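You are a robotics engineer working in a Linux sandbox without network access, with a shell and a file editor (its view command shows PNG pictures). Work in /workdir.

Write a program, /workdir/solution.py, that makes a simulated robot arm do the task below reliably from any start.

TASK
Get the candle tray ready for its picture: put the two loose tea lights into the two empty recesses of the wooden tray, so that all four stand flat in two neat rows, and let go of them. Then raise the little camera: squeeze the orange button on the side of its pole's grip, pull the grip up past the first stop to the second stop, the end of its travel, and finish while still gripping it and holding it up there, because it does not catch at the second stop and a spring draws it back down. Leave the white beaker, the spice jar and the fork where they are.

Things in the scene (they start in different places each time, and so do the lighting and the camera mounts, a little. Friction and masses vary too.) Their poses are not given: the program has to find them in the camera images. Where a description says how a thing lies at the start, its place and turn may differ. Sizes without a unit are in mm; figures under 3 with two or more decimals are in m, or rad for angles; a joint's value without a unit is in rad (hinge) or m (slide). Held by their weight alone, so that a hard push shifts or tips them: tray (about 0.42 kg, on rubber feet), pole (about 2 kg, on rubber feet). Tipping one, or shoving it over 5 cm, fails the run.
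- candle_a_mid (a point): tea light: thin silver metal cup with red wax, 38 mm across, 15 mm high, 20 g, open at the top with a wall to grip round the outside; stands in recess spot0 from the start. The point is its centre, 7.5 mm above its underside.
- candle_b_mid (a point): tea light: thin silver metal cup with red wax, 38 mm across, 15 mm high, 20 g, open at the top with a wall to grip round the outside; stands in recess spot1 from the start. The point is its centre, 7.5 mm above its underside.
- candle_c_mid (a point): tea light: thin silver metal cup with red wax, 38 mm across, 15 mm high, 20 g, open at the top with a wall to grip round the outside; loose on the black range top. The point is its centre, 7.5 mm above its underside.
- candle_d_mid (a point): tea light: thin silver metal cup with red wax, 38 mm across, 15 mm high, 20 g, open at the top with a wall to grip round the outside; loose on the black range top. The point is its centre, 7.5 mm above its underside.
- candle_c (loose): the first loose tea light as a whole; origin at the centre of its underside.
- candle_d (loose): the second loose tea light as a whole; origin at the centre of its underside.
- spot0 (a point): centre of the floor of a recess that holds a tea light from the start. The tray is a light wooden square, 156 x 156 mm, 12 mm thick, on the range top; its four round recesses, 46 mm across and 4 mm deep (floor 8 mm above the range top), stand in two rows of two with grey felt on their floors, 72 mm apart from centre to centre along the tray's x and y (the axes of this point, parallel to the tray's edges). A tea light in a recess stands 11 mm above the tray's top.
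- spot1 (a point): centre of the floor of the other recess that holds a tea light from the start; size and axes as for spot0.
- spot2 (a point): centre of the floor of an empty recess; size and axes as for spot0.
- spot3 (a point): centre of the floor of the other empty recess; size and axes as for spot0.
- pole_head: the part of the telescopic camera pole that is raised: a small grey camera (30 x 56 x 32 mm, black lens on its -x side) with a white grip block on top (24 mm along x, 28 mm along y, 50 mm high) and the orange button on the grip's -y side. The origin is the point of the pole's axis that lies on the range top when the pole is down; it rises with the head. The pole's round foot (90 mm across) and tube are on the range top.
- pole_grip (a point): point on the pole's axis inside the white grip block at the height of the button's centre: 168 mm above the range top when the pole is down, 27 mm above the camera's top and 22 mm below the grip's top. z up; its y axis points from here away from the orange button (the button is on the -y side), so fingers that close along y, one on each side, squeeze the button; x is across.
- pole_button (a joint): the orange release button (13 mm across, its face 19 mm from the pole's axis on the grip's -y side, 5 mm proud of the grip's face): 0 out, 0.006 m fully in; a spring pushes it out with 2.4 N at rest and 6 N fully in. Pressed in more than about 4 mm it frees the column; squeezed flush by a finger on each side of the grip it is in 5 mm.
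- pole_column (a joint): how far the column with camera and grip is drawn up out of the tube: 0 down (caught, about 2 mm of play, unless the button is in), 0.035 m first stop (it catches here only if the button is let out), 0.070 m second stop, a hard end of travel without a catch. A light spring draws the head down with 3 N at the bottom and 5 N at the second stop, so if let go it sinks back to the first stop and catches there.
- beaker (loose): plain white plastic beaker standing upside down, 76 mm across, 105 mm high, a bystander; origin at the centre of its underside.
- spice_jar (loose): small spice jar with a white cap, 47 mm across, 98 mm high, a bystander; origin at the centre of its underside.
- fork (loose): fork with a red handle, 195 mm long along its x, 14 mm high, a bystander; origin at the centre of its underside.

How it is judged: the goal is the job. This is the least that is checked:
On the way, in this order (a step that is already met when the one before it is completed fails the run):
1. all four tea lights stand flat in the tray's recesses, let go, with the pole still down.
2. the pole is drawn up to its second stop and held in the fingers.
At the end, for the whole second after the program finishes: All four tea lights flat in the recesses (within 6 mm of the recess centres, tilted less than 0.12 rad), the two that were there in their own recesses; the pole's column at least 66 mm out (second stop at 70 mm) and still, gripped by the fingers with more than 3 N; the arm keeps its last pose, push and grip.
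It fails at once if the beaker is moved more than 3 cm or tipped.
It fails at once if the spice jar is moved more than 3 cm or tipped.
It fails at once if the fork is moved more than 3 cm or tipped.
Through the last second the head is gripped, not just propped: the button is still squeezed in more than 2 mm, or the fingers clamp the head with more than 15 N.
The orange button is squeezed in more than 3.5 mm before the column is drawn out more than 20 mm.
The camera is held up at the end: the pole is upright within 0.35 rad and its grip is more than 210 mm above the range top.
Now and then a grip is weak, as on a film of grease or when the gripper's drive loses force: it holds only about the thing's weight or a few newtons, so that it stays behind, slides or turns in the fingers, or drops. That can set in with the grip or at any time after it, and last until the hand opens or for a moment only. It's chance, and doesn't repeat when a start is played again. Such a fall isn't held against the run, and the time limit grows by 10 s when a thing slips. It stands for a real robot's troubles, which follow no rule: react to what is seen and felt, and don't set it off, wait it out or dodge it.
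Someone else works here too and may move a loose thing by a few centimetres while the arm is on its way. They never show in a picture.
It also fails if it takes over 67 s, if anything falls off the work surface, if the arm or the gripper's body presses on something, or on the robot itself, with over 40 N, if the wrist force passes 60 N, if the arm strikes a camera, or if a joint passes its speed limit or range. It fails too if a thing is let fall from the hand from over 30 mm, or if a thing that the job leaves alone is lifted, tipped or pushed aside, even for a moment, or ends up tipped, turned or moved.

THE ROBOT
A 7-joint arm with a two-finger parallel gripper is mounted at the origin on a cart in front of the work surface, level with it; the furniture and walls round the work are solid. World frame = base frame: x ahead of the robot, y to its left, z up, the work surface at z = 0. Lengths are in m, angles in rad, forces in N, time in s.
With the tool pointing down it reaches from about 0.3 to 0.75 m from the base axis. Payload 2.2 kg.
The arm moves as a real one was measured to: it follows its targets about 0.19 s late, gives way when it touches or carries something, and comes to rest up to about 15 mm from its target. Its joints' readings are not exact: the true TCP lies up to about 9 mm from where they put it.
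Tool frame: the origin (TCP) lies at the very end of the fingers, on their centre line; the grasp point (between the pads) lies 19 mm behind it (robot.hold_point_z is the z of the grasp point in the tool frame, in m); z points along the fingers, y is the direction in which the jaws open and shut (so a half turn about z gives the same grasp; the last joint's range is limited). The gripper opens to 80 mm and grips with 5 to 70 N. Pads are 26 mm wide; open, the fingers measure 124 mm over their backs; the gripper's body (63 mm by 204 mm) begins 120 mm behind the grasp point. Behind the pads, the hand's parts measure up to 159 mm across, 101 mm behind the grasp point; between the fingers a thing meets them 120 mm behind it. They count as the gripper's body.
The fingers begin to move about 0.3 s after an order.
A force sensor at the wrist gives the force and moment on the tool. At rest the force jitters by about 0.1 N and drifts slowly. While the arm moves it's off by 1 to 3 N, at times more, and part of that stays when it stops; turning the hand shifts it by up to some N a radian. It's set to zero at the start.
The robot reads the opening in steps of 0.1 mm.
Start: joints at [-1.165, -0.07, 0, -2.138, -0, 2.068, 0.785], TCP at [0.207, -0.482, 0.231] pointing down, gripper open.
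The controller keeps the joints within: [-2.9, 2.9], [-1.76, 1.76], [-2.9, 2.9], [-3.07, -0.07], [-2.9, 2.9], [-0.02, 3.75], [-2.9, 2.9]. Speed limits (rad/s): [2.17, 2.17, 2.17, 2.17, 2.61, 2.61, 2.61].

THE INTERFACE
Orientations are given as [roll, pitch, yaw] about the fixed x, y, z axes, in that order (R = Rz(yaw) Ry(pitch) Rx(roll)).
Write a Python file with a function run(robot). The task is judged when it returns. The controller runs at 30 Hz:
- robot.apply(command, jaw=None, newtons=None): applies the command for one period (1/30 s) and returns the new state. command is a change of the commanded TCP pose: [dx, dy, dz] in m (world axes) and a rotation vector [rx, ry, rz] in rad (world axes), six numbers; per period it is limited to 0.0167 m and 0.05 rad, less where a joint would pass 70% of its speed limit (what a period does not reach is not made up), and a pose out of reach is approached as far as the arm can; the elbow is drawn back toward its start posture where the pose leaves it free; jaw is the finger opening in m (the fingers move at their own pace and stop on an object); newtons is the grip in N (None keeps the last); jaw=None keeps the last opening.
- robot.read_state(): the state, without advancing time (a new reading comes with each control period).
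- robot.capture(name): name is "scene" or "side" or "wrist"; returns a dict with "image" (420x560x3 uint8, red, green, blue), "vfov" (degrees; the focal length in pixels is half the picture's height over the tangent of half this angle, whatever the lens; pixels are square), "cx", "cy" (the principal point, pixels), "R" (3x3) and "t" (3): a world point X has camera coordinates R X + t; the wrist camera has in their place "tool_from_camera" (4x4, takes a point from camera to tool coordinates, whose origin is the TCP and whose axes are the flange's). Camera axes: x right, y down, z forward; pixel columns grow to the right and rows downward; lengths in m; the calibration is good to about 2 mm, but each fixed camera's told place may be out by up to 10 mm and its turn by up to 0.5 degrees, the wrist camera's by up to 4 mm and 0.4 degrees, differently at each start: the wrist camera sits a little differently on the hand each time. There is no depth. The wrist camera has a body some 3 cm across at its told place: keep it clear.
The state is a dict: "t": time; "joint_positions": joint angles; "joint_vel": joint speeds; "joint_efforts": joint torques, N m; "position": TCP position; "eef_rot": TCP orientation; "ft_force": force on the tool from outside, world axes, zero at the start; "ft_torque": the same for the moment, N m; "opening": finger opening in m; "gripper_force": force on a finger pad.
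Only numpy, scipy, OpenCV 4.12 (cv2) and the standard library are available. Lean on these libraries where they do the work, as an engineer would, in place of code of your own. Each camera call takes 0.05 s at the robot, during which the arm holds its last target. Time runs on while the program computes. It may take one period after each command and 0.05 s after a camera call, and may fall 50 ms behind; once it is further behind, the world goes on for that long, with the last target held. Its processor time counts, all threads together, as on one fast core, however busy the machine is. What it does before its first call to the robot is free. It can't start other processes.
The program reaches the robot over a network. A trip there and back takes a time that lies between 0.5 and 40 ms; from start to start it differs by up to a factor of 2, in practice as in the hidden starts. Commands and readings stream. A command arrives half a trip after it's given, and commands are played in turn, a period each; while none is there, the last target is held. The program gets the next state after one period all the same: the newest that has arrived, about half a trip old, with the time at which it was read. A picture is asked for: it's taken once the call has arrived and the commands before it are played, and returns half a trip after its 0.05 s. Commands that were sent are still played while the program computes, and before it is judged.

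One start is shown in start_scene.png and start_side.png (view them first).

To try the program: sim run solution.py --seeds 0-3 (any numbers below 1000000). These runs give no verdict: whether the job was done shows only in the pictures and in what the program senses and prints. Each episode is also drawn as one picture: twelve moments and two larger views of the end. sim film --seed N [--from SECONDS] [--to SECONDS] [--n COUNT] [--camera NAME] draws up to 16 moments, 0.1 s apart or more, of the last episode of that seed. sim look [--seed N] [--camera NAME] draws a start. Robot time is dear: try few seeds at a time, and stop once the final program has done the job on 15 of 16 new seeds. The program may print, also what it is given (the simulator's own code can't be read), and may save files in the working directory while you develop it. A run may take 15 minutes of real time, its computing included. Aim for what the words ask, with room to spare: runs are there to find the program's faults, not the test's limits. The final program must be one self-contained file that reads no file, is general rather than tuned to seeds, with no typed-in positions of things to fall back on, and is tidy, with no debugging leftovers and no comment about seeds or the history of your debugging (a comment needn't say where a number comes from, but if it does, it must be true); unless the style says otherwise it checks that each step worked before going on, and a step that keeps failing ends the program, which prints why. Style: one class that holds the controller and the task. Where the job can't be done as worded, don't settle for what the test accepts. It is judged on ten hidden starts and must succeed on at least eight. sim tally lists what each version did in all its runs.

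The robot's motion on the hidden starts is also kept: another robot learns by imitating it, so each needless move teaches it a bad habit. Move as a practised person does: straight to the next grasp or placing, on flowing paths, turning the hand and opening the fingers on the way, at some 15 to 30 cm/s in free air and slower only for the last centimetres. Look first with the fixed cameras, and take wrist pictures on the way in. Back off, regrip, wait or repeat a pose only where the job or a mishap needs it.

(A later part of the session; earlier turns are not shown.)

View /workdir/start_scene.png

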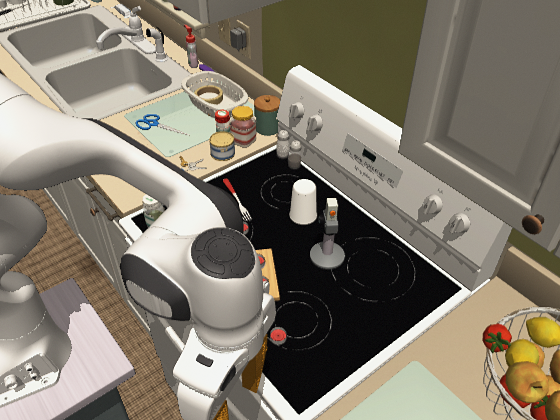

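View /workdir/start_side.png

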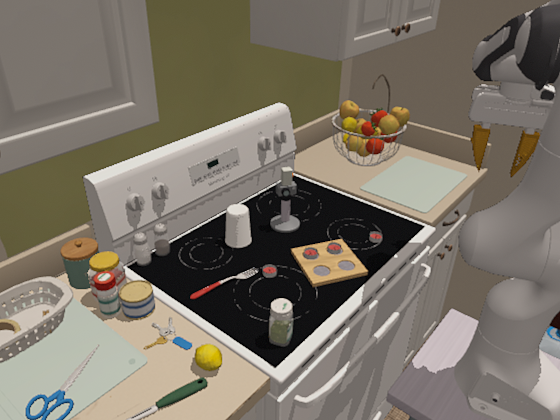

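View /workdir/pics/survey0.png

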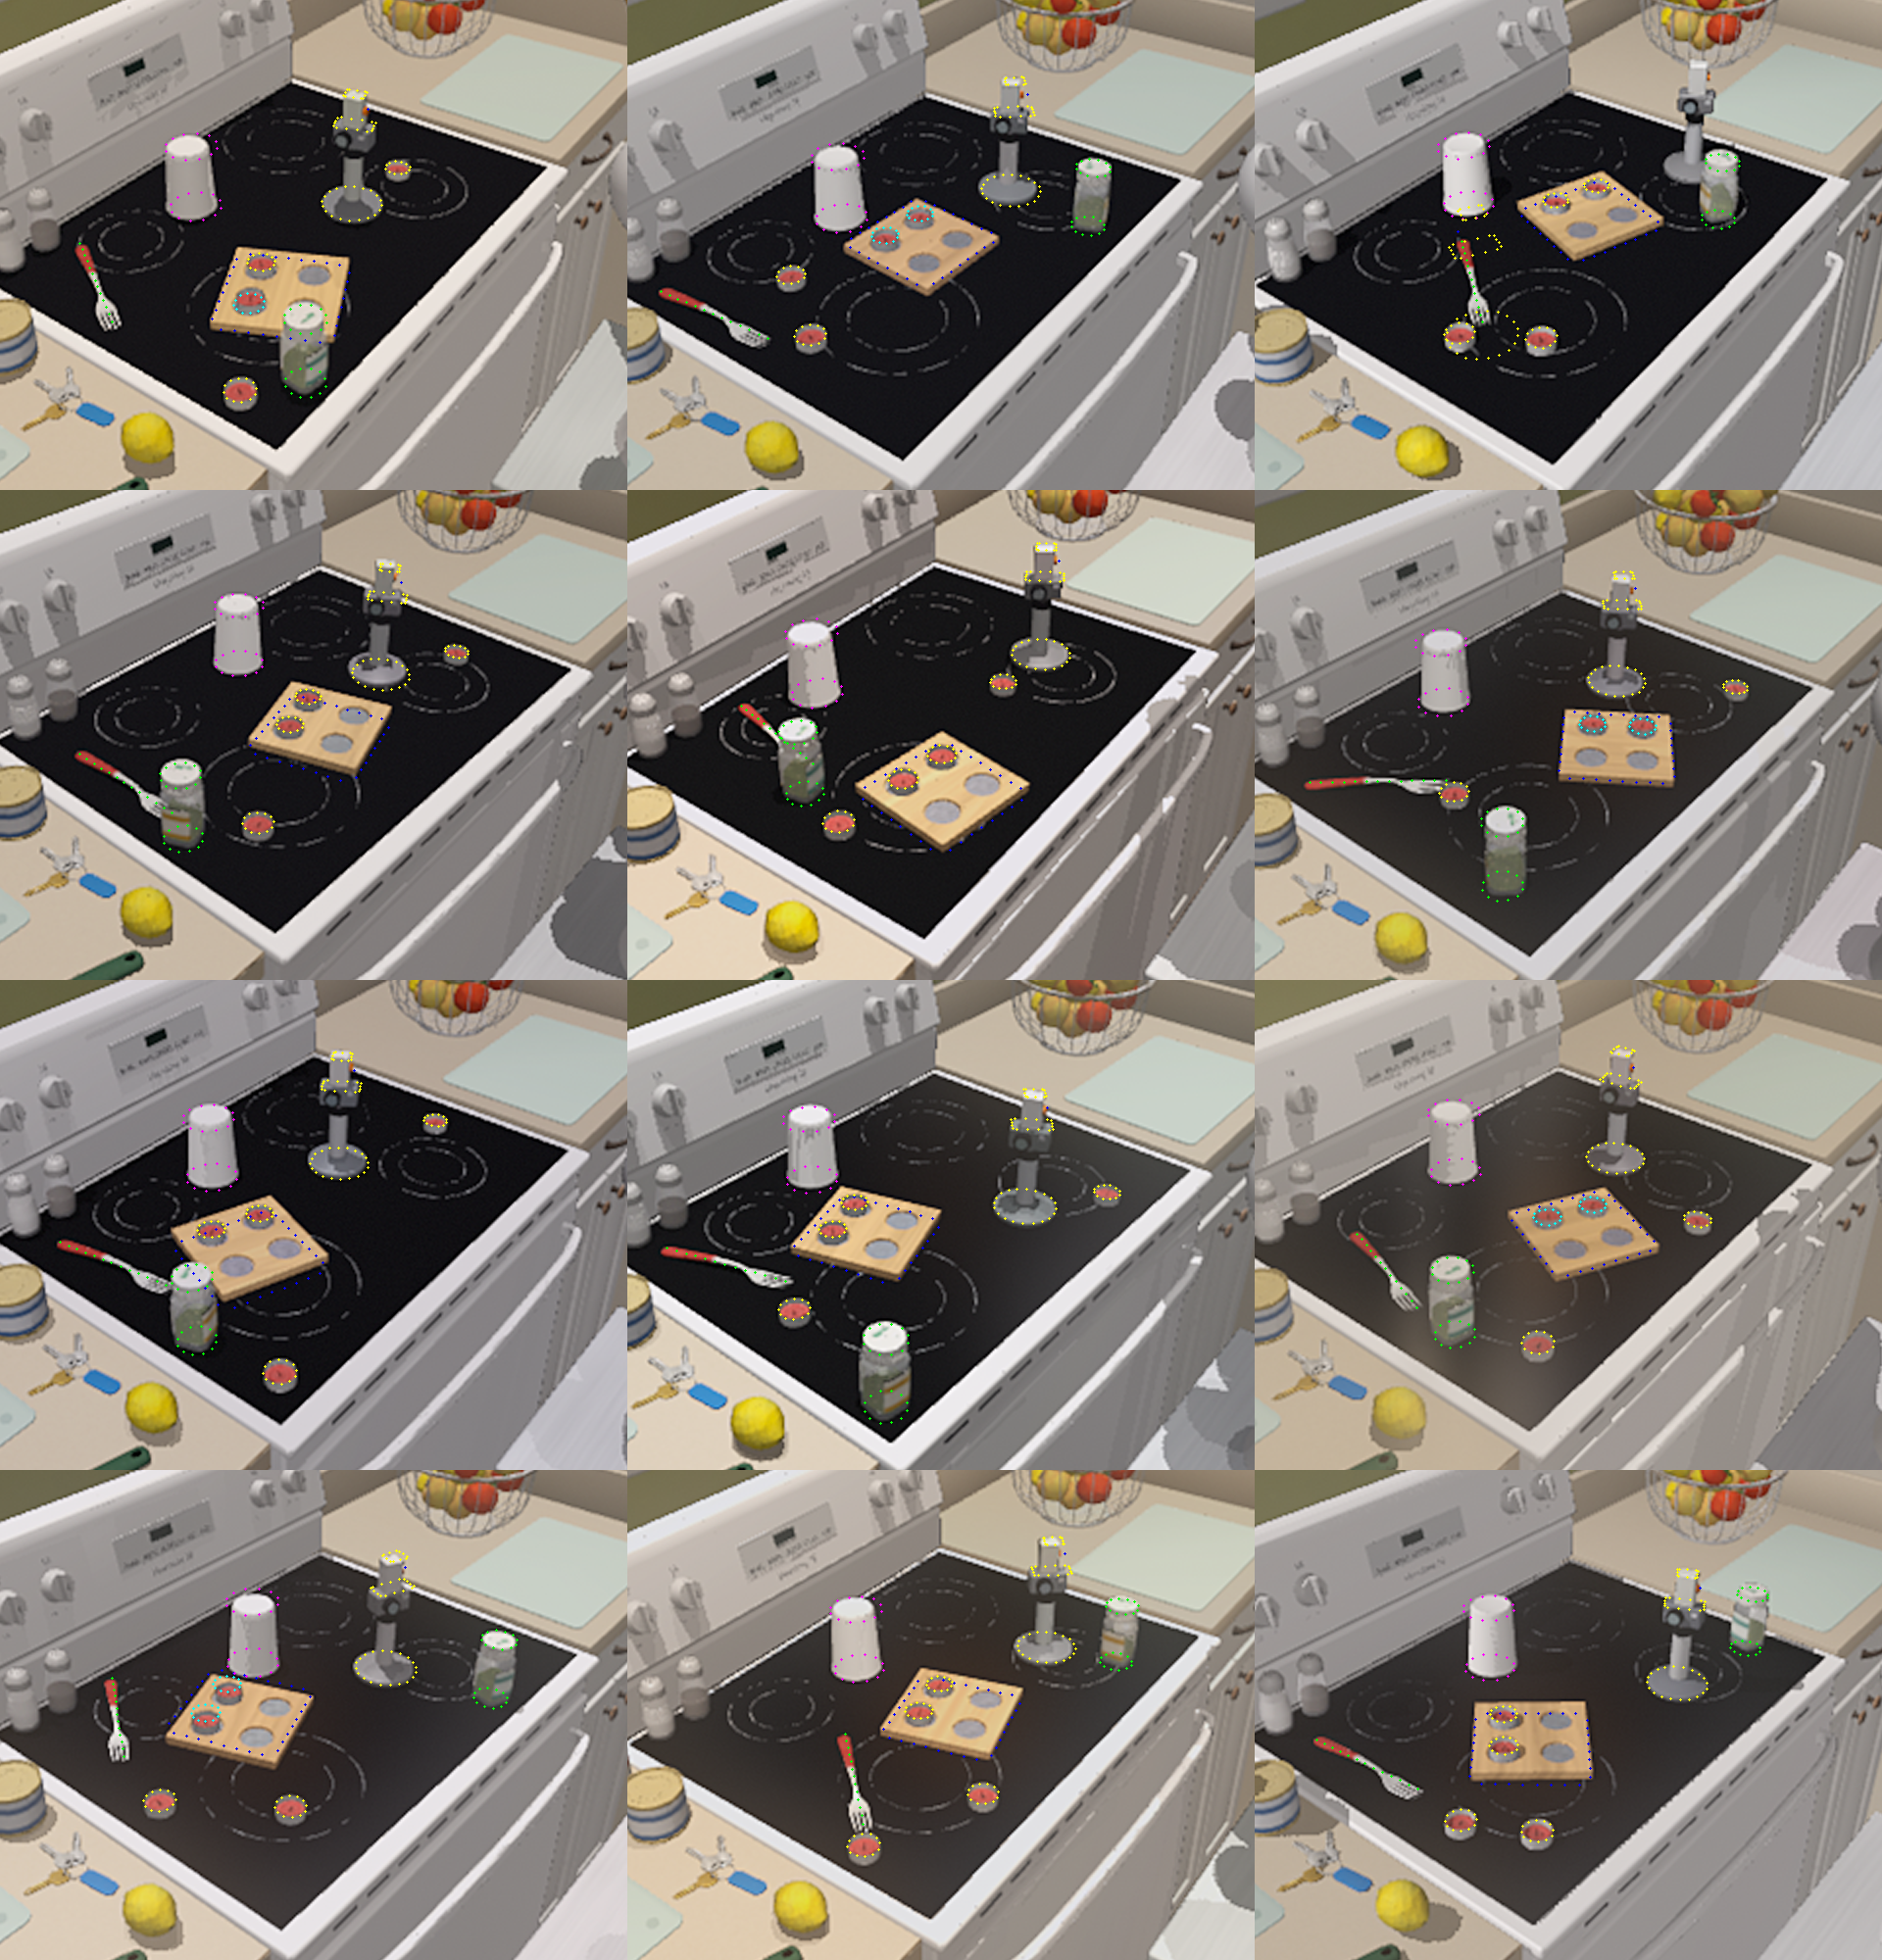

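```bash
cd /workdir; python3 - <<'E'
s=open('solution.py').read()
s=s.replace("self.range_top = cv2.convexHull(black.astype(np.float32))","self.range_top = cv2.boxPoints(cv2.minAreaRect(black.astype(np.float32)))")
s=s.replace("""        pose[:2] = self.fit_edges(side, pose, self.tray_edges, [("wood", 4), ("wood", 2)])[0][:2]
""","""        pose, _ = self.match_tray(side, pose, 0.004, pose[3] + np.radians(np.arange(-4, 5)))
""")
open('solution.py','w').write(s)
E
OMP_NUM_THREADS=1 python3 dev/off.py
cat > dev/an4.py <<'E'
from off import *
log,pics=pickle.load(open('data/probe1.pkl','rb'))
d=pickle.load(open('data/start_00.pkl','rb'));F=Fake(d);T=S.CandleTrayTask(F);T.survey()
print([(t.kind,t.pose) for t in T.things])
S.FEATURES['grey edge']=lambda r,g,b:(g+b)/2
def outer(cam):
    n=T.ring(1,0,60);p=.019*n;p[:,2]=np.where(n@cam>0,0,.015);return p,n
cand=[t for t in T.loose_candles() if t.pose[1]<0][0]
tiles=[]
for p in pics:
    if p['tag'] in('side','scene'):continue
    F.d=dict(wrist=p['c'],state=p['s']);T.readings=[l[2] for l in log[:p['n']]];t0=time.process_time();v=T.wrist_view();t1=time.process_time()
    a=T.track_tray(v);t2=time.process_time();b=T.track_pole(v);t3=time.process_time();c=T.track_candle(v,cand);t4=time.process_time()
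    o=T.fit_edges(v,cand.pose,outer,[('grey edge',3),('grey edge',2),('grey edge',2)],turns=False) if c else None
    k=np.array([1e3,1e3,1e3,57.3])
    print(p['tag'],np.round(np.diff([t0,t1,t2,t3,t4])*1e3),'tray',np.round(T.tray.pose*k,1) if a else '-','pole',np.round(T.pole.pose*k,1) if b else '-','cand',(np.round(cand.pose[:3]*1e3,1),np.round(o[0][:3]*1e3,1),round(float(o[1]),2)) if c else '-')
    if p['tag'] in('c_hi','c_y','p_hi','p_lo','t_hi','t_lo'):
        im=draw(T,v);im[cv2.resize(v.hidden.astype(np.uint8),None,fx=2,fy=2)>0,0]=120;tiles.append(im[:,:])
cv2.imwrite('pics/w.png',np.vstack([np.hstack(tiles[i:i+2]) for i in range(0,6,2)]))
E
OMP_NUM_THREADS=1 python3 dev/an4.py
```

View /workdir/pics/w.png

```text
data/start_00.pkl 0.28 [1.449  1.6597 0.9861] [3, 0] 2 290.0 [0.81 0.81 1.7  1.8  1.92 1.93 1.95 1.98 2.77 1.81 1.85]
data/start_01.pkl 0.25 [ 2.0168 -2.1003  1.8933] [2, 3] 2 310.0 [0.57 0.57 1.99 2.   1.98 2.   1.9  1.92 2.86 1.73 1.6 ]
data/start_02.pkl 0.25 [ 2.9125 -1.8573 -0.6344] [2, 3] 2 150.0 [0.67 0.7  1.99 2.   1.37 1.44 1.85 1.86 2.79 1.13 0.69]
data/start_03.pkl 0.27 [-0.3386 -1.0948  1.8019] [3, 0] 2 300.0 [0.54 0.54 2.   2.   1.9  1.91 1.84 1.86 2.9  1.91 1.66]
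data/start_04.pkl 0.26 [-3.1591 -2.08   -1.5276] [2, 3] 2 300.0 [0.7  0.72 1.82 1.84 1.93 1.96 1.91 1.97 2.83 1.87 1.56]
data/start_05.pkl 0.26 [-1.0961 -1.086  -2.8278] [3, 2] 2 310.0 [0.71 0.72 1.95 1.95 2.   2.   1.95 1.98 2.73 1.86 1.42]
data/start_06.pkl 0.26 [ 0.0194 -2.2165  3.1446] [2, 3] 2 300.0 [0.5  0.5  1.92 1.95 2.   2.   1.93 1.97 2.89 1.84 1.68]
data/start_07.pkl 0.27 [-0.0161 -0.107   0.8913] [3, 0] 2 310.0 [0.67 0.69 1.93 1.93 2.   2.   1.92 1.98 2.87 1.44 1.61]
data/start_08.pkl 0.25 [ 2.0302  1.5674 -1.926 ] [2, 3] 2 280.0 [0.82 0.83 1.87 1.87 1.99 2.   1.89 1.9  2.63 1.87 1.58]
data/start_09.pkl 0.24 [-0.5349 -2.8245  1.2612] [3, 0] 2 340.0 [0.7  0.7  1.66 1.71 1.96 2.   1.85 1.86 2.73 1.84 1.16]
data/start_10.pkl 0.26 [1.2922 0.1117 0.8693] [3, 0] 2 310.0 [0.69 0.71 2.   2.   1.96 1.96 1.8  1.8  2.76 1.88 1.39]
data/start_11.pkl 0.26 [ 2.8431 -2.6168 -1.2353] [3, 0] 2 300.0 [0.61 0.61 1.95 1.95 1.99 2.   1.55 1.55 2.87 0.99 1.47]
[('tray', array([0.508 , 0.046 , 0.    , 0.4189])), ('beaker', array([ 0.736 , -0.044 ,  0.    ,  2.3373])), ('pole', array([ 0.546 , -0.182 ,  0.    ,  5.0615])), ('jar', array([0.388 , 0.156 , 0.    , 2.1976])), ('fork', array([0.722, 0.174, 0.   , 2.618])), ('candle', array([ 0.534 , -0.2944,  0.    ,  0.    ])), ('candle', array([0.5555, 0.0278, 0.008 , 0.    ])), ('candle', array([0.5262, 0.0935, 0.008 , 0.    ])), ('candle', array([0.4329, 0.2219, 0.    , 0.    ]))]
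c_hi [1. 0. 0. 9.] tray - pole - cand (array([ 545.5, -302.4,  -10.6]), array([ 544.8, -303.9,   -0.7]), 0.95)
c_midmv [1. 0. 0. 9.] tray - pole - cand (array([ 545.5, -302. ,  -12.1]), array([ 544.8, -303.8,   -1.3]), 0.93)
c_midmv [1. 0. 0. 6.] tray - pole - cand (array([ 545.5, -302.3,  -10.6]), array([ 544.9, -303.8,   -1.3]), 0.95)
c_midmv [1. 0. 0. 6.] tray - pole - cand (array([ 545.2, -301.6,   -9.2]), array([ 544.8, -302.6,   -2.3]), 0.95)
c_midmv [0. 0. 0. 6.] tray - pole - cand (array([ 545.3, -300.3,   -9.7]), array([ 544.9, -301.5,   -2.8]), 0.93)
c_midmv [1. 0. 0. 8.] tray - pole - cand (array([ 545.2, -300.1,   -6.9]), array([ 545.1, -300.3,   -3.9]), 0.97)
c_mid [ 1.  0.  0. 10.] tray - pole - cand (array([ 545.3, -299. ,   -9.9]), array([ 545.2, -300.1,   -3.6]), 0.95)
c_lo [0. 0. 0. 6.] tray - pole - cand (array([ 545. , -299.3,   -2. ]), array([ 545.1, -298.8,   -1.9]), 0.97)
c_x [0. 0. 0. 7.] tray - pole - cand (array([ 544.9, -299.2,   -2.2]), array([ 544.9, -298.8,   -1.9]), 0.95)
c_y [1. 0. 0. 6.] tray - pole - cand (array([ 544.9, -299.1,   -2.3]), array([ 545. , -298.7,   -1.9]), 0.97)
p_himv [ 1.  0. 16.  9.] tray - pole [ 554.5 -188.4    2.2  278.1] cand (array([ 545.2, -302.5,  -14.4]), array([ 544.7, -304.6,   -0.9]), 0.9)
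p_himv [1. 0. 6. 7.] tray - pole [ 554.5 -188.8    3.7  277.7] cand (array([ 544.9, -302.3,  -15.3]), array([ 544.6, -304.3,   -0.7]), 0.9)
p_himv [0. 6. 6. 7.] tray [519.4  41.5  -4.   25.9] pole [ 554.3 -188.     3.9  278. ] cand (array([ 544.8, -303.3,  -14.1]), array([ 544.5, -302.9,   -9.9]), 0.87)
p_himv [0. 6. 6. 6.] tray [519.2  41.1  -3.7  25.9] pole [ 554.1 -187.4    4.   278.4] cand (array([ 544.7, -304.7,  -11.5]), array([ 544.7, -305.1,    2.1]), 0.87)
p_himv [0. 7. 6. 6.] tray [519.1  41.5  -2.7  25.8] pole [ 554.  -186.2    4.1  278. ] cand (array([ 544.7, -305. ,   -9.5]), array([ 544.4, -305.6,  -17. ]), 0.92)
p_hi [0. 4. 5. 5.] tray [519.2  40.6  -2.   25.9] pole [ 553.8 -187.     5.6  278.3] cand (array([ 544.9, -306. ,   -7.7]), array([ 544.9, -308.3,  -21.1]), 0.92)
p_lo [1. 5. 5. 5.] tray [518.7  42.   -2.2  25.9] pole [ 553.6 -185.7    3.9  278.4] cand (array([ 545. , -304.8,   -5.4]), array([ 545.4, -307.5,  -19.5]), 0.87)
t_hi [1. 5. 0. 3.] tray [517.   41.5   3.2  25.8] pole - cand -
t_mid [1. 5. 0. 3.] tray [516.   44.    3.3  26. ] pole - cand -
t_lo [0. 5. 0. 3.] tray [515.6  45.2   2.3  26.1] pole - cand -
```

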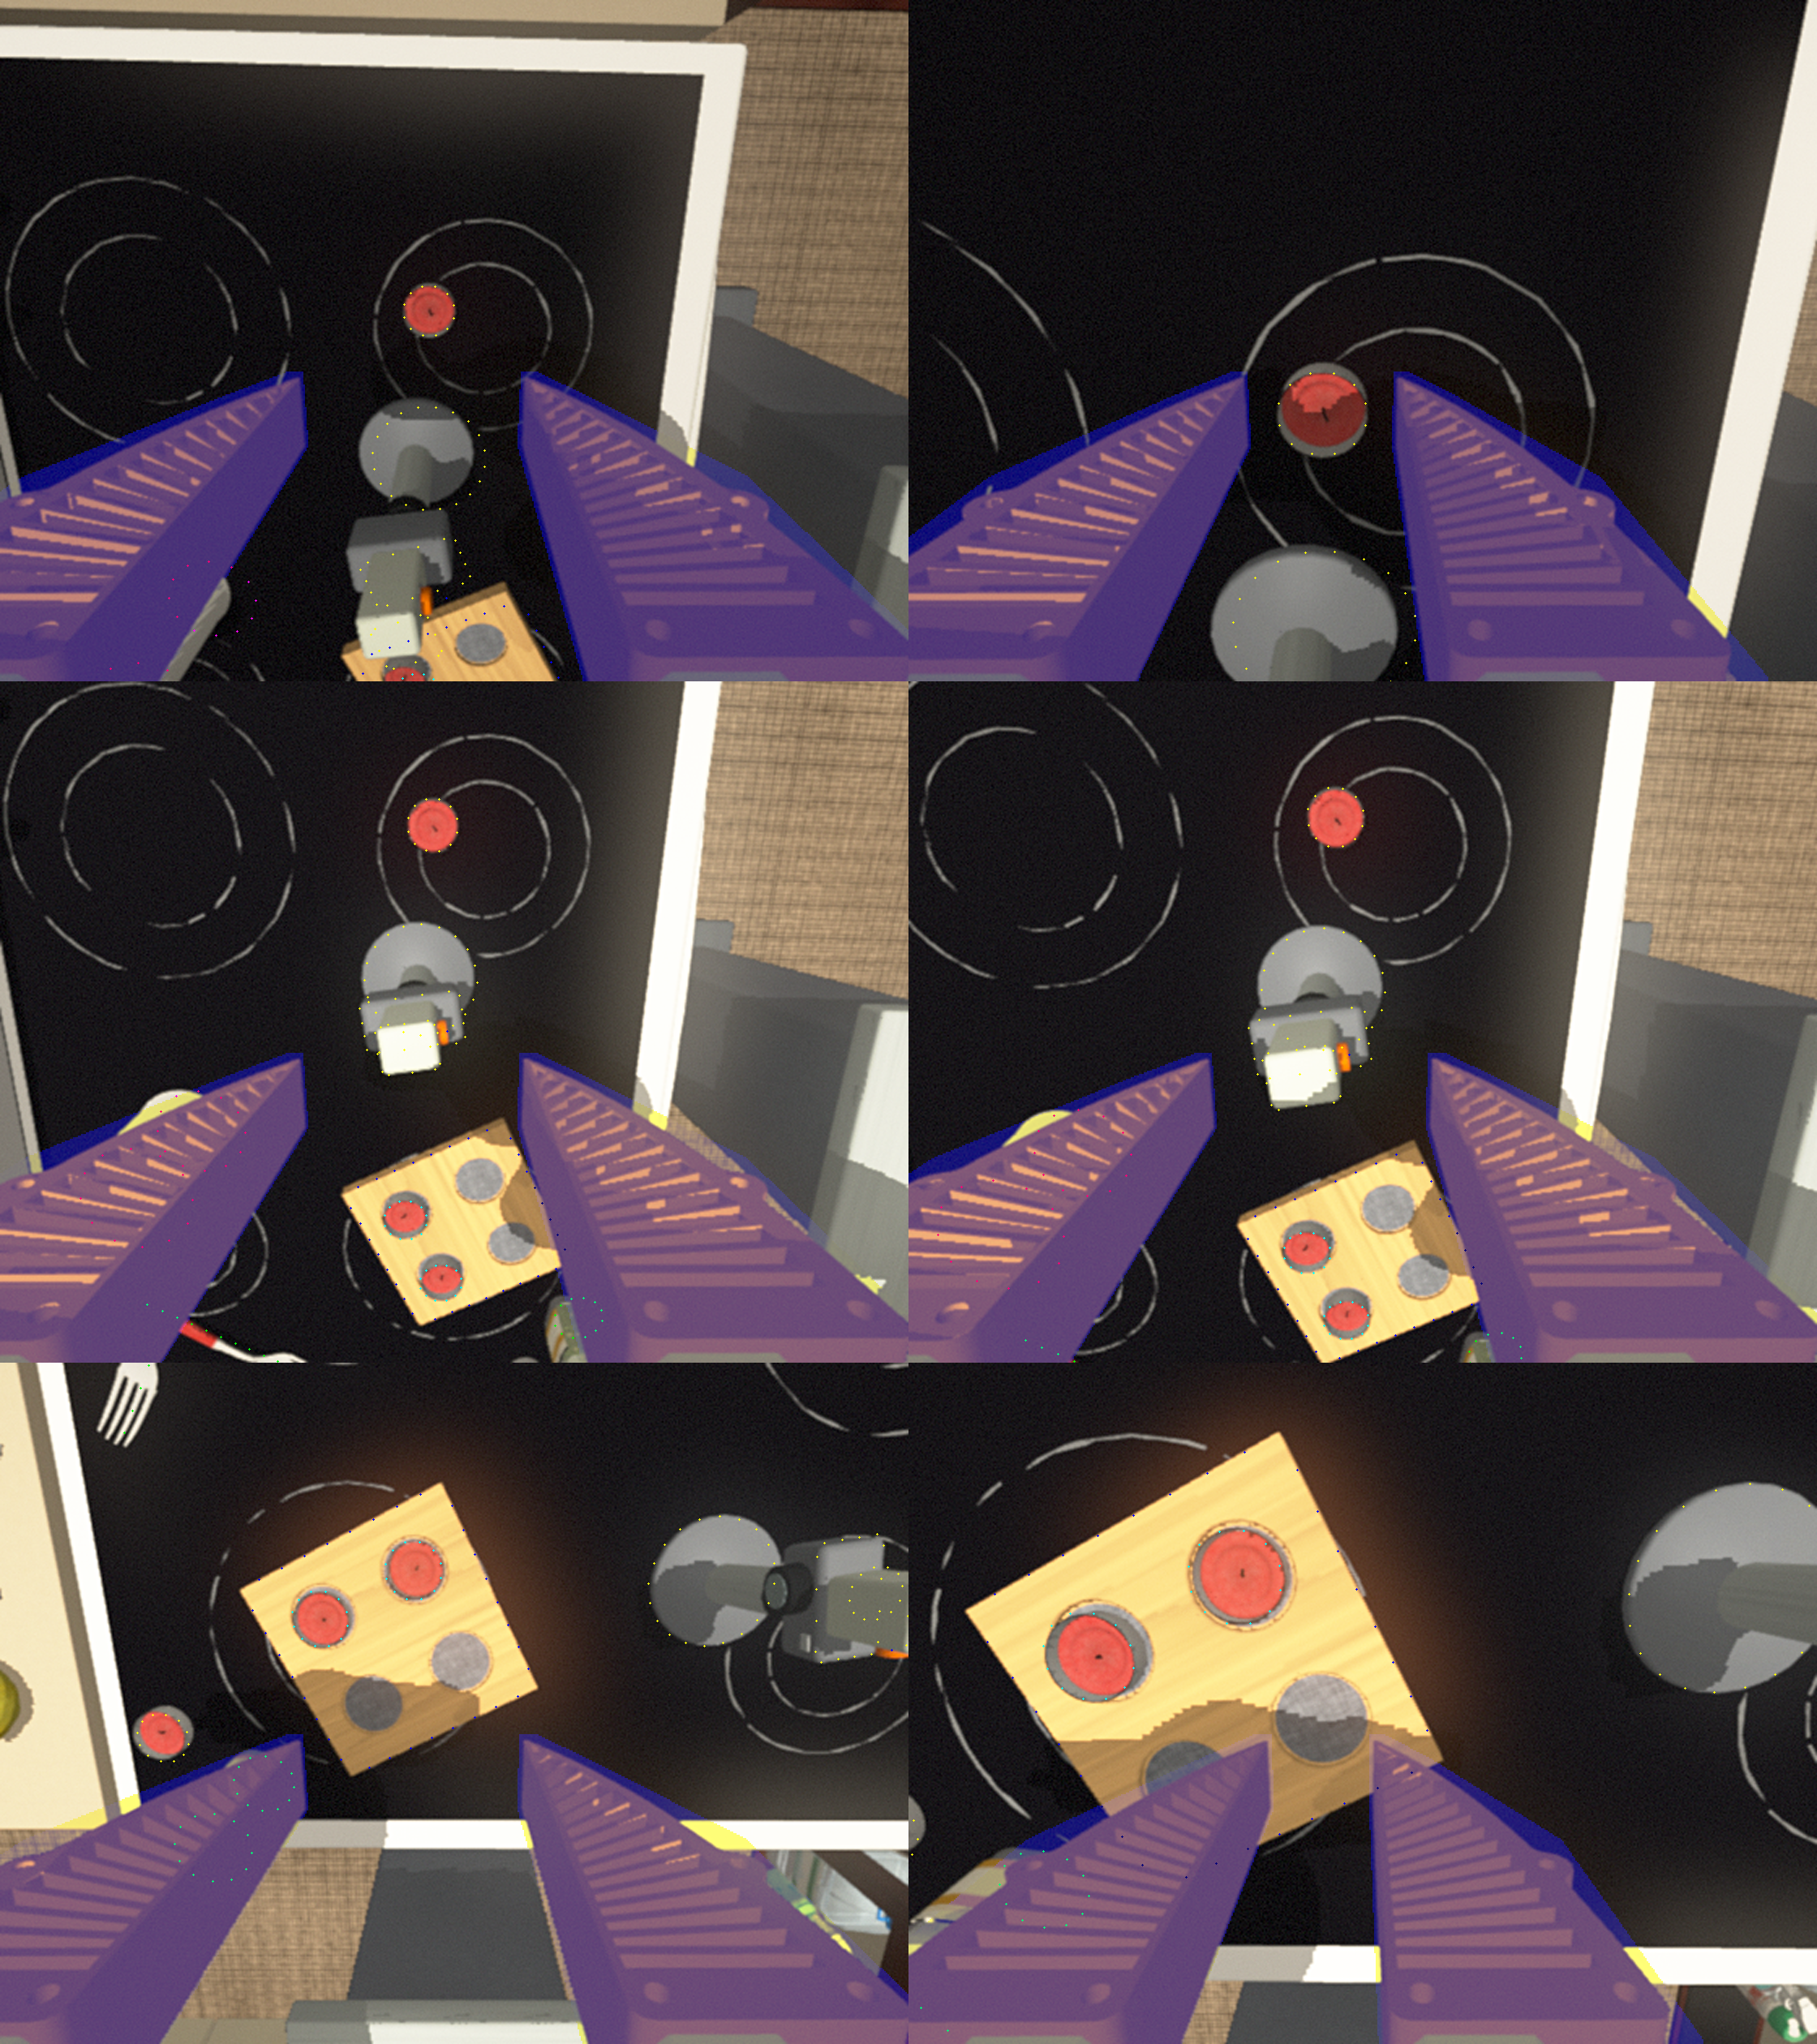

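```bash
cd /workdir; cat > dev/an5.py <<'E'
from off import *
d=pickle.load(open('data/start_02.pkl','rb'));T=S.CandleTrayTask(Fake(d));T.survey();print(T.range_top)
tiles=[]
for f in ('02','08','09','11'):
    d=pickle.load(open(f'data/start_{f}.pkl','rb'));T=S.CandleTrayTask(Fake(d));T.survey()
    v=T.fixed_view('side')
    tiles.append(cv2.resize(np.dstack([T.feature(v,n) for n in('lit','white','wood')])[130:380,130:450]*255,None,fx=3,fy=3))
cv2.imwrite('pics/w.png',np.vstack([np.hstack(tiles[i:i+2]) for i in range(0,4,2)]))
E
python3 dev/an5.py
```

View /workdir/pics/w.png

```text
[[ 0.366  0.27 ]
 [ 0.366 -0.432]
 [ 0.888 -0.432]
 [ 0.888  0.27 ]]
[ WARN:0@1.506] global loadsave.cpp:1063 imwrite_ Unsupported depth image for selected encoder is fallbacked to CV_8U.
```

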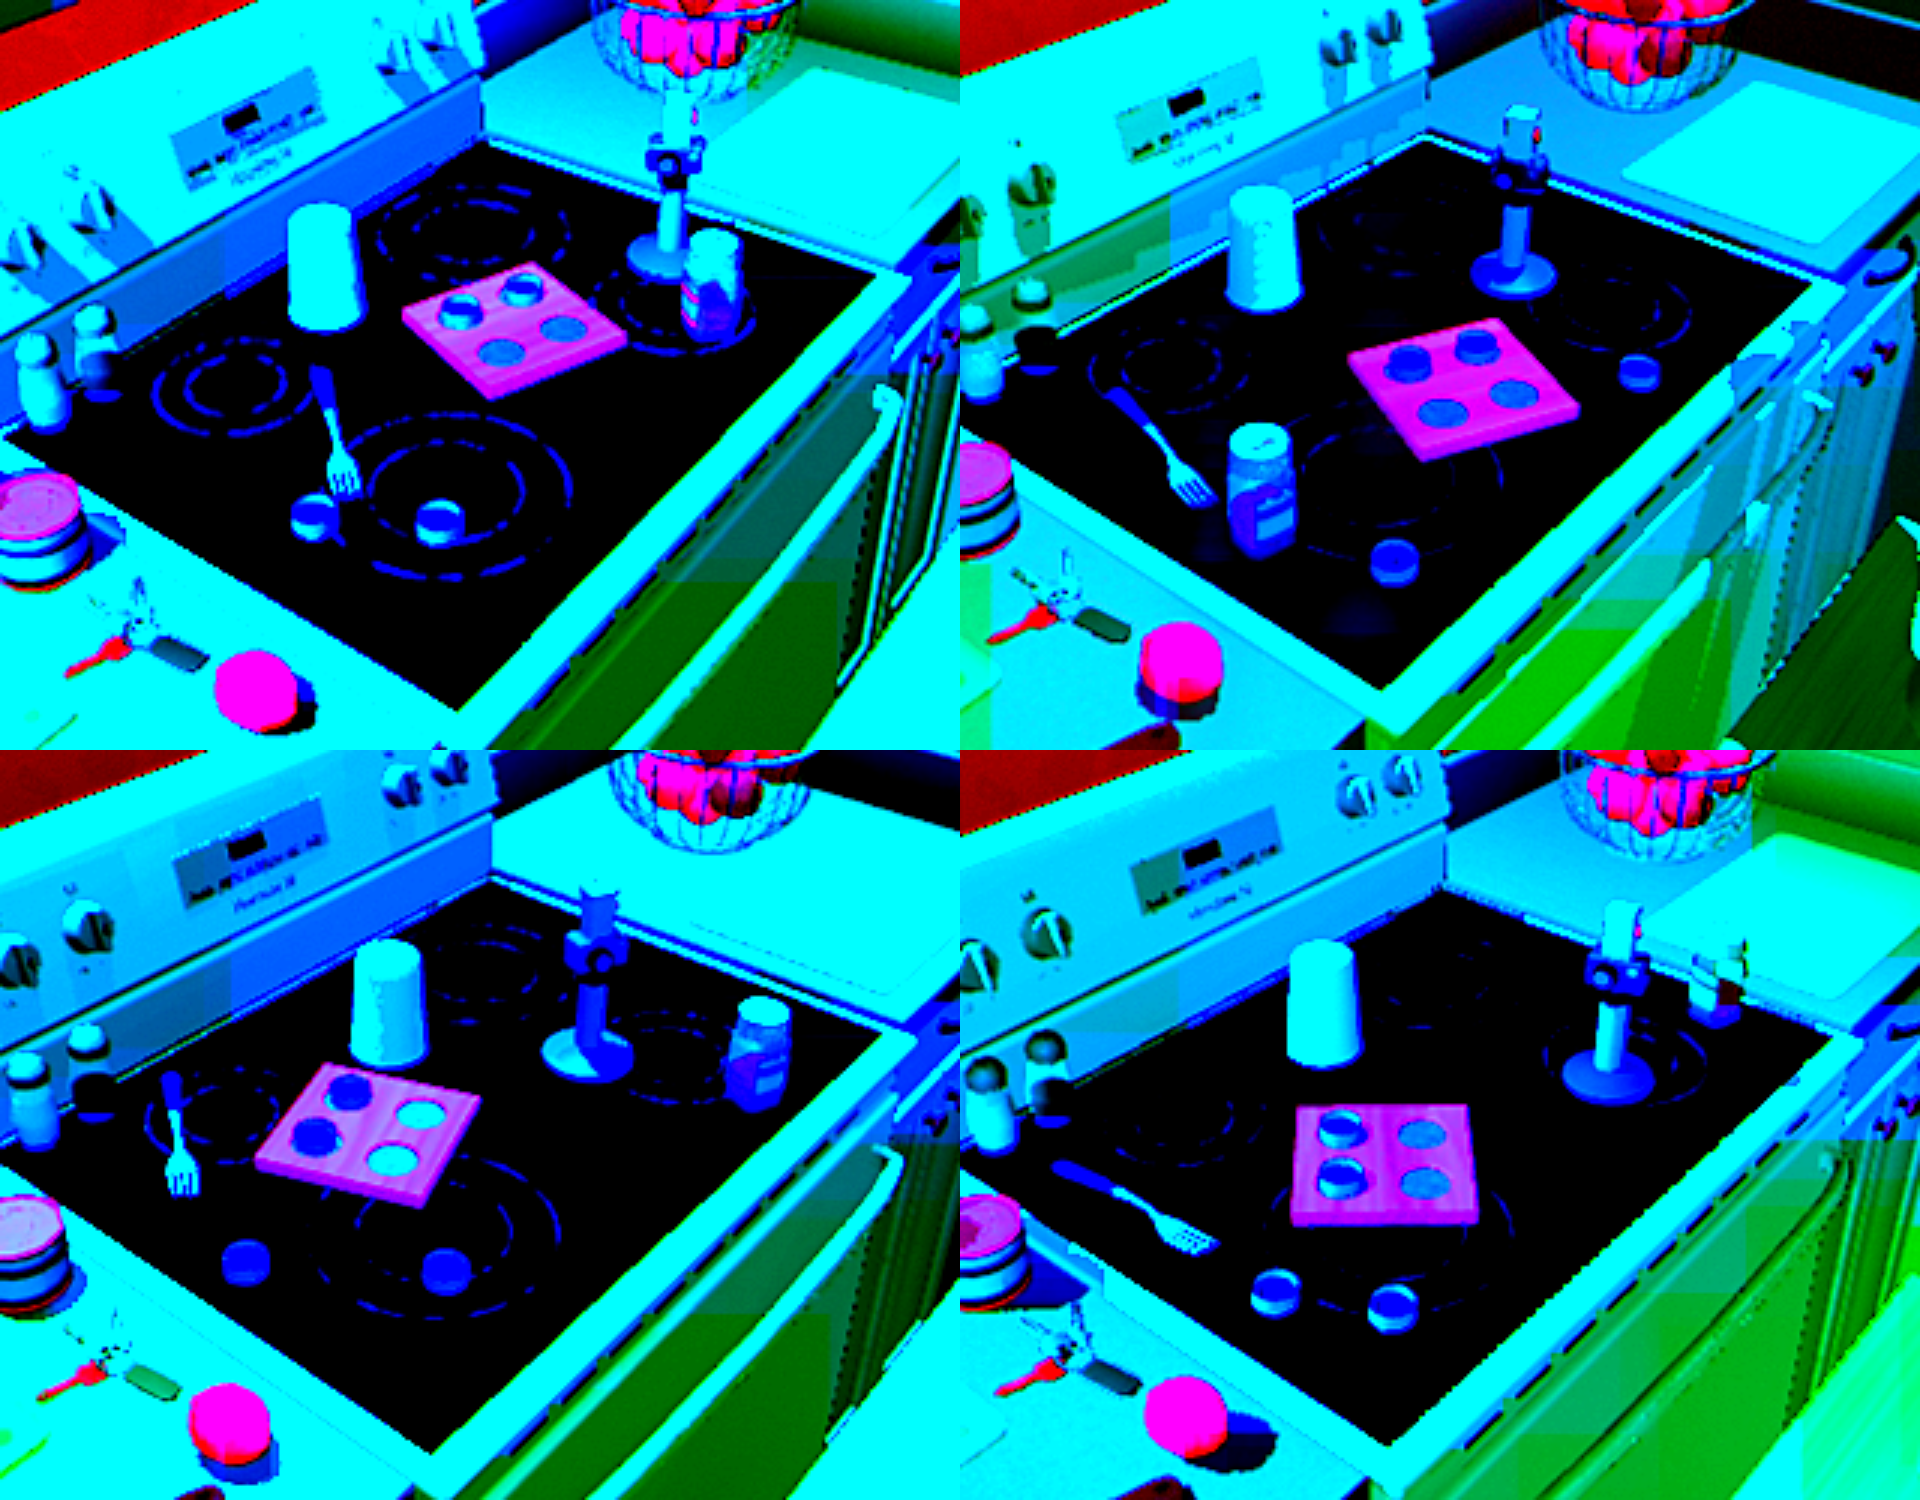

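```bash
cd /workdir; python3 - <<'E'
s=open('solution.py').read()
def rep(a,b):
    global s
    assert s.count(a)==1,a
    s=s.replace(a,b)
rep("""                values = np.clip((cv2.morphologyEx(grey, cv2.MORPH_TOPHAT, np.ones((61, 61))) - 15) / 25, 0, 1)
""","""                ground = np.minimum(cv2.morphologyEx(grey, cv2.MORPH_OPEN, np.ones((61, 61))), 80)
                values = np.clip((grey - ground - 15) / 25, 0, 1)
""")
rep("""        foot = np.vstack([self.ring(0.037, 0.006), wall(0.008, (0.04, 0.06, 0.08))])
""","""        foot = np.vstack([self.ring(0.037, 0.006), self.ring(0.02, 0.006, 6)])
""")
rep("""            "pole": [("lit", 2, foot), ("wood", -1, foot), ("lit", -1, self.ring(0.054, 0, 10, 2.0)),
                     ("lit", -1, flanks(0.024, (0.05, 0.065, 0.08)))],
""","""            "pole": [("lit", 2, foot), ("wood", -1, foot), ("wax", -2, foot),
                     ("lit", 1, wall(0.008, (0.04, 0.06, 0.08, 0.155, 0.175))),
                     ("lit", -1.5, self.ring(0.054, 0, 10, 2.0)), ("lit", -0.7, flanks(0.024, (0.045, 0.055, 0.065)))],
""")
rep("""    "wood edge":""","""    "cup edge": lambda r, g, b: (g + b) / 2,
    "wood edge":""")
rep("""        pose = self.fit_candle(view, pose) if gap < 0.09 else None
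        if pose is None:
            return False
""","""        pose = self.fit_wax(view, pose) if gap < 0.09 else None
        if pose is None:
            return False
        on_tray = abs(self.placed([0, 0, 0, -self.tray.pose[3]], [pose[:3] - self.tray.pose[:3]])[0, :2]).max()
        if on_tray < TRAY_HALF:
            sunk = np.linalg.norm((self.placed(self.tray.pose, RECESSES) - pose[:3])[:, :2], axis=1).min() < 0.012
            pose = self.at_level(view, pose, self.tray.pose[2] + (RECESS_FLOOR + 0.001 if sunk else TRAY_TOP))
        else:
            cup, share, _ = self.fit_edges(view, pose, self.cup_edges, [("cup edge", 3), ("cup edge", 2)], turns=False)
            pose = cup if share > 0.75 else self.at_level(view, pose, candle.pose[2])
            near = view.centre[2] - pose[2] < 0.3
            pose = self.at_level(view, pose, pose[2] if near else candle.pose[2])
""")
rep("""    def fit_candle(self, view, pose):
""","""    def at_level(self, view, pose, z):
        \"\"\"The pose of a tea light that looks the same in the picture but stands at height z.\"\"\"
        ray = pose[:3] + [0, 0, 0.01] - view.centre
        return pose + np.r_[ray * (z - pose[2]) / ray[2], 0]

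    def cup_edges(self, camera):
        \"\"\"The cup's outline: its foot on the near side, its rim on the far side.\"\"\"
        normals = self.ring(1, 0, 60)
        points = CANDLE_R * normals
        points[:, 2] = np.where(normals @ camera > 0, 0, CANDLE_H)
        return points, normals

    def fit_wax(self, view, pose):
""")
rep("""        stages = [("wax", 8), ("wax", 4), ("wax edge", 2), ("wax edge", 2)]
""","""        stages = [("wax", 8), ("wax", 4), ("wax", 2)]
""")
rep("""    "wax edge": lambda r, g, b: r - 2 * g + b,
""","")
rep("""        pose = self.fit_candle(view, np.r_[position + rotation @ hang, 0])
        return None if pose is None else rotation.T @ (pose[:3] - position)
""","""        expected = np.r_[position + rotation @ hang, 0]
        pose = self.fit_wax(view, expected)
        return None if pose is None else rotation.T @ (self.at_level(view, pose, expected[2])[:3] - position)
""")
open('solution.py','w').write(s)
E
OMP_NUM_THREADS=1 python3 dev/off.py; sed -i 's/^    k=np.array/    w=T.fit_wax(v,cand.pose) if c else None;print(w)\n    k=np.array/' dev/an4.py;  OMP_NUM_THREADS=1 python3 dev/an4.py
cat > dev/rec.py <<'E'
"""Development harness: runs solution.py and records what it senses."""
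import pickle,time,zlib,numpy as np,traceback
ns={};exec(compile(open('/workdir/solution.py').read(),'solution.py','exec'),ns)
class Rec:
    def __init__(s,r): s.r=r;s.log=[];s.pics=[];s.ev=[];s.T=None
    def read_state(s): return s.r.read_state()
    def apply(s,c,jaw=None,newtons=None):
        st=s.r.apply(c,jaw=jaw,newtons=newtons);T=s.T
        s.log.append(dict(s=st,ref=T.ref.copy(),bias=T.bias.copy(),miss=T.miss.copy(),jaw=jaw,cmd=np.array(c)));return st
    def capture(s,n):
        c=s.r.capture(n);s.pics.append(dict(name=n,c=c,s=s.r.read_state(),n=len(s.log)));return c
def run(robot):
    R=Rec(robot);T=R.T=ns['CandleTrayTask'](R)
    def wrap(name):
        f=getattr(T,name)
        def g(*a,**k):
            t0=T.state['t'];r=f(*a,**k)
            snap=[(t.kind,t.pose.copy()) for t in T.things]
            x={'track_tray':lambda:T.tray.pose,'track_pole':lambda:T.pole.pose,'track_candle':lambda:a[1].pose}.get(name,lambda:None)()
            R.ev.append(dict(name=name,t0=t0,t=T.state['t'],r=r if name!='plan_path' else r,x=None if x is None else x.copy(),pic=len(R.pics)-1,things=snap,seated=list(T.seated),shift=T.camera_shift,lift=T.pole_lift,pos=np.array(T.state['position'])));return r
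        setattr(T,name,g)
    for n in 'survey pick place grasp_pole pull_pole track_tray track_pole track_candle held_candle close_hand open_hand approach plan_path find_lost_candles'.split(): wrap(n)
    try: T.run()
    except Exception: traceback.print_exc()
    key='%08x'%zlib.crc32(np.asarray(R.pics[0]['c']['t']).tobytes())
    pickle.dump(dict(log=R.log,pics=R.pics,ev=R.ev),open(f'/workdir/data/run_{key}.pkl','wb'));print('key',key,'t',T.state['t'])
E
cat > dev/show.py <<'E'
import sys,pickle,numpy as np
np.set_printoptions(precision=1,suppress=True,linewidth=220)
D=pickle.load(open(f'data/run_{sys.argv[1]}.pkl','rb'));k=np.array([1e3,1e3,1e3,57.3])
if len(sys.argv)==2:
  for e in D['ev']:
    r=e['r']
    if e['name']=='plan_path': r='len %.2f top %.2f end %s'%(r[0][-1],r[1][:,2].max(),r[1][-1]*k)
    elif e['name'] in('held_candle','close_hand') and r is not None: r=np.array(r)*1e3
    print('%5.2f-%5.2f pic%2d %-13s'%(e['t0'],e['t'],e['pic'],e['name']),e['pos']*1e3,r,e['x']*k if r is True else '')
else:
  a,b=map(float,sys.argv[2:4]);st=int(sys.argv[4]) if len(sys.argv)>4 else 2
  for l in [l for l in D['log'] if a<=l['s']['t']<=b][::st]:
    s=l['s'];print('%5.2f'%s['t'],'ref',l['ref']*k,'pos',s['position']*1e3,'miss',l['miss']*1e3,'bias',l['bias'][:3]*1e3,'F',s['ft_force'],'%.1f %.1f'%(s['opening']*1e3,s['gripper_force']))
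E
```

```text
data/start_00.pkl 0.31 [1.449  1.6597 0.9861] [3, 0] 2 310.0 [0.81 0.81 1.7  1.8  2.88 2.95 1.95 1.98 2.77 1.83 1.88]
data/start_01.pkl 0.25 [ 2.0168 -2.1003  1.8933] [2, 3] 2 310.0 [0.57 0.57 1.99 2.   2.97 3.   1.9  1.92 2.86 1.73 1.6 ]
data/start_02.pkl 0.24 [ 2.9125 -1.8573 -0.6344] [2, 3] 2 300.0 [0.67 0.7  1.99 2.   2.28 2.29 1.85 1.86 2.79 1.88 1.58]
data/start_03.pkl 0.25 [-0.3386 -1.0948  1.8019] [3, 0] 2 310.0 [0.54 0.54 2.   2.   2.83 2.92 1.84 1.86 2.9  1.94 1.68]
data/start_04.pkl 0.26 [-3.1591 -2.08   -1.5276] [2, 3] 2 300.0 [0.7  0.72 1.82 1.84 2.89 2.94 1.91 1.97 2.83 1.87 1.56]
data/start_05.pkl 0.26 [-1.0961 -1.086  -2.8278] [3, 2] 2 310.0 [0.71 0.72 1.95 1.95 3.   3.   1.95 1.98 2.73 1.86 1.42]
data/start_06.pkl 0.26 [ 0.0194 -2.2165  3.1446] [2, 3] 2 300.0 [0.5  0.5  1.92 1.95 2.99 3.   1.93 1.97 2.89 1.89 1.68]
data/start_07.pkl 0.26 [-0.0161 -0.107   0.8913] [3, 0] 2 310.0 [0.67 0.69 1.93 1.93 3.   3.   1.92 1.98 2.87 1.4  1.6 ]
data/start_08.pkl 0.24 [ 2.0302  1.5674 -1.926 ] [2, 3] 2 280.0 [0.82 0.83 1.87 1.87 2.99 2.99 1.89 1.9  2.63 1.87 1.58]
data/start_09.pkl 0.26 [-0.5349 -2.8245  1.2612] [3, 0] 2 340.0 [0.7  0.7  1.66 1.71 2.99 3.   1.85 1.86 2.73 1.84 1.16]
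data/start_10.pkl 0.25 [1.2922 0.1117 0.8693] [3, 0] 2 310.0 [0.69 0.71 2.   2.   2.94 2.94 1.8  1.8  2.76 1.88 1.39]
data/start_11.pkl 0.26 [ 2.8431 -2.6168 -1.2353] [3, 0] 2 290.0 [0.61 0.61 1.95 1.95 2.98 2.99 1.6  1.6  2.87 1.67 1.43]
[('tray', array([0.508 , 0.046 , 0.    , 0.4189])), ('beaker', array([ 0.736 , -0.044 ,  0.    ,  2.3373])), ('pole', array([ 0.536 , -0.17  ,  0.    ,  5.4105])), ('jar', array([0.388 , 0.156 , 0.    , 2.1976])), ('fork', array([0.722, 0.174, 0.   , 2.618])), ('candle', array([ 0.534 , -0.2944,  0.    ,  0.    ])), ('candle', array([0.5555, 0.0278, 0.008 , 0.    ])), ('candle', array([0.5262, 0.0935, 0.008 , 0.    ])), ('candle', array([0.4329, 0.2219, 0.    , 0.    ]))]
[ 0.545  -0.3045 -0.0009  0.    ]
c_hi [1. 0. 0. 7.] tray - pole - cand (array([ 544.8, -304.1,    0. ]), array([ 544.8, -303.9,   -0.7]), 0.97)
[ 0.5449 -0.3044 -0.0014  0.    ]
c_midmv [1. 0. 0. 8.] tray - pole - cand (array([ 544.8, -304.1,    0. ]), array([ 544.8, -303.8,   -1.2]), 0.93)
[ 0.5449 -0.3044 -0.0015  0.    ]
c_midmv [0. 0. 0. 6.] tray - pole - cand (array([ 544.8, -304.1,    0. ]), array([ 544.9, -303.8,   -1.3]), 0.95)
[ 0.5448 -0.3035 -0.0015  0.    ]
c_midmv [0. 0. 0. 6.] tray - pole - cand (array([ 544.7, -303.2,    0. ]), array([ 544.8, -302.6,   -2.4]), 0.95)
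[ 0.5449 -0.3023 -0.0021  0.    ]
c_midmv [0. 0. 0. 6.] tray - pole - cand (array([ 544.7, -302.2,    0. ]), array([ 544.9, -301.5,   -2.7]), 0.93)
[ 0.5449 -0.3015 -0.002   0.    ]
c_midmv [0. 0. 0. 6.] tray - pole - cand (array([ 545.1, -300.3,   -4. ]), array([ 545.1, -300.3,   -3.9]), 0.95)
[ 0.545 -0.301 -0.003  0.   ]
c_mid [0. 0. 0. 6.] tray - pole - cand (array([ 545.2, -300.1,   -3.6]), array([ 545.2, -300.1,   -3.6]), 0.95)
[ 0.5449 -0.2995 -0.0023  0.    ]
c_lo [0. 0. 0. 6.] tray - pole - cand (array([ 545.1, -298.8,   -1.9]), array([ 545.1, -298.8,   -1.9]), 0.97)
[ 0.5449 -0.2994 -0.0024  0.    ]
c_x [0. 0. 0. 6.] tray - pole - cand (array([ 544.9, -298.8,   -1.9]), array([ 544.9, -298.8,   -1.9]), 0.97)
[ 0.5449 -0.2991 -0.003   0.    ]
c_y [0. 0. 0. 6.] tray - pole - cand (array([ 545. , -298.7,   -1.8]), array([ 544.9, -298.7,   -1.9]), 0.97)
[ 0.5448 -0.3051 -0.0005  0.    ]
p_himv [1. 0. 0. 7.] tray - pole - cand (array([ 544.7, -304.4,   -1.8]), array([ 544.7, -304.6,   -0.9]), 0.9)
[ 0.5446 -0.3046 -0.0023  0.    ]
p_himv [ 0.  0. 13.  7.] tray - pole [ 554.5 -188.8    3.7  277.6] cand (array([ 544.6, -304.2,   -1.8]), array([ 544.6, -304.3,   -0.7]), 0.9)
[ 0.545  -0.3056  0.0035  0.    ]
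p_himv [0. 6. 7. 6.] tray [519.5  41.5  -4.   25.8] pole [ 554.3 -188.     3.9  278.1] cand (array([ 544.6, -304. ,   -1.8]), array([ 544.5, -302.8,  -10.1]), 0.88)
[ 0.5447 -0.3052  0.0016  0.    ]
p_himv [1. 7. 6. 7.] tray [519.2  41.2  -3.7  25.9] pole [ 554.1 -187.3    3.9  278.5] cand (array([ 544.7, -305. ,   -1.8]), array([ 544.7, -305.1,    2.1]), 0.88)
[ 0.5446 -0.3038  0.0085  0.    ]
p_himv [0. 5. 8. 8.] tray [519.1  41.5  -2.7  25.8] pole [ 554.  -186.2    4.1  278. ] cand (array([ 544.4, -304.8,   -1.8]), array([ 544.5, -305.6,  -16.8]), 0.9)
[ 0.5449 -0.3039  0.0092  0.    ]
p_hi [1. 6. 7. 6.] tray [519.2  40.7  -2.   25.9] pole [ 553.8 -187.     5.6  278.3] cand (array([ 544.7, -306.3,   -1.8]), array([ 544.9, -308.3,  -21.1]), 0.92)
[ 0.5447 -0.3031  0.0066  0.    ]
p_lo [1. 8. 6. 7.] tray [518.7  42.   -2.2  26. ] pole [ 553.6 -185.7    3.9  278.4] cand (array([ 545. , -305.4,   -1.8]), array([ 545.4, -307.5,  -19.5]), 0.85)
None
t_hi [1. 5. 0. 3.] tray [517.   41.5   3.2  25.8] pole - cand -
None
t_mid [1. 8. 0. 3.] tray [516.   44.    3.3  26. ] pole - cand -
None
t_lo [0. 6. 0. 3.] tray [515.6  45.2   2.3  26.1] pole - cand -
```

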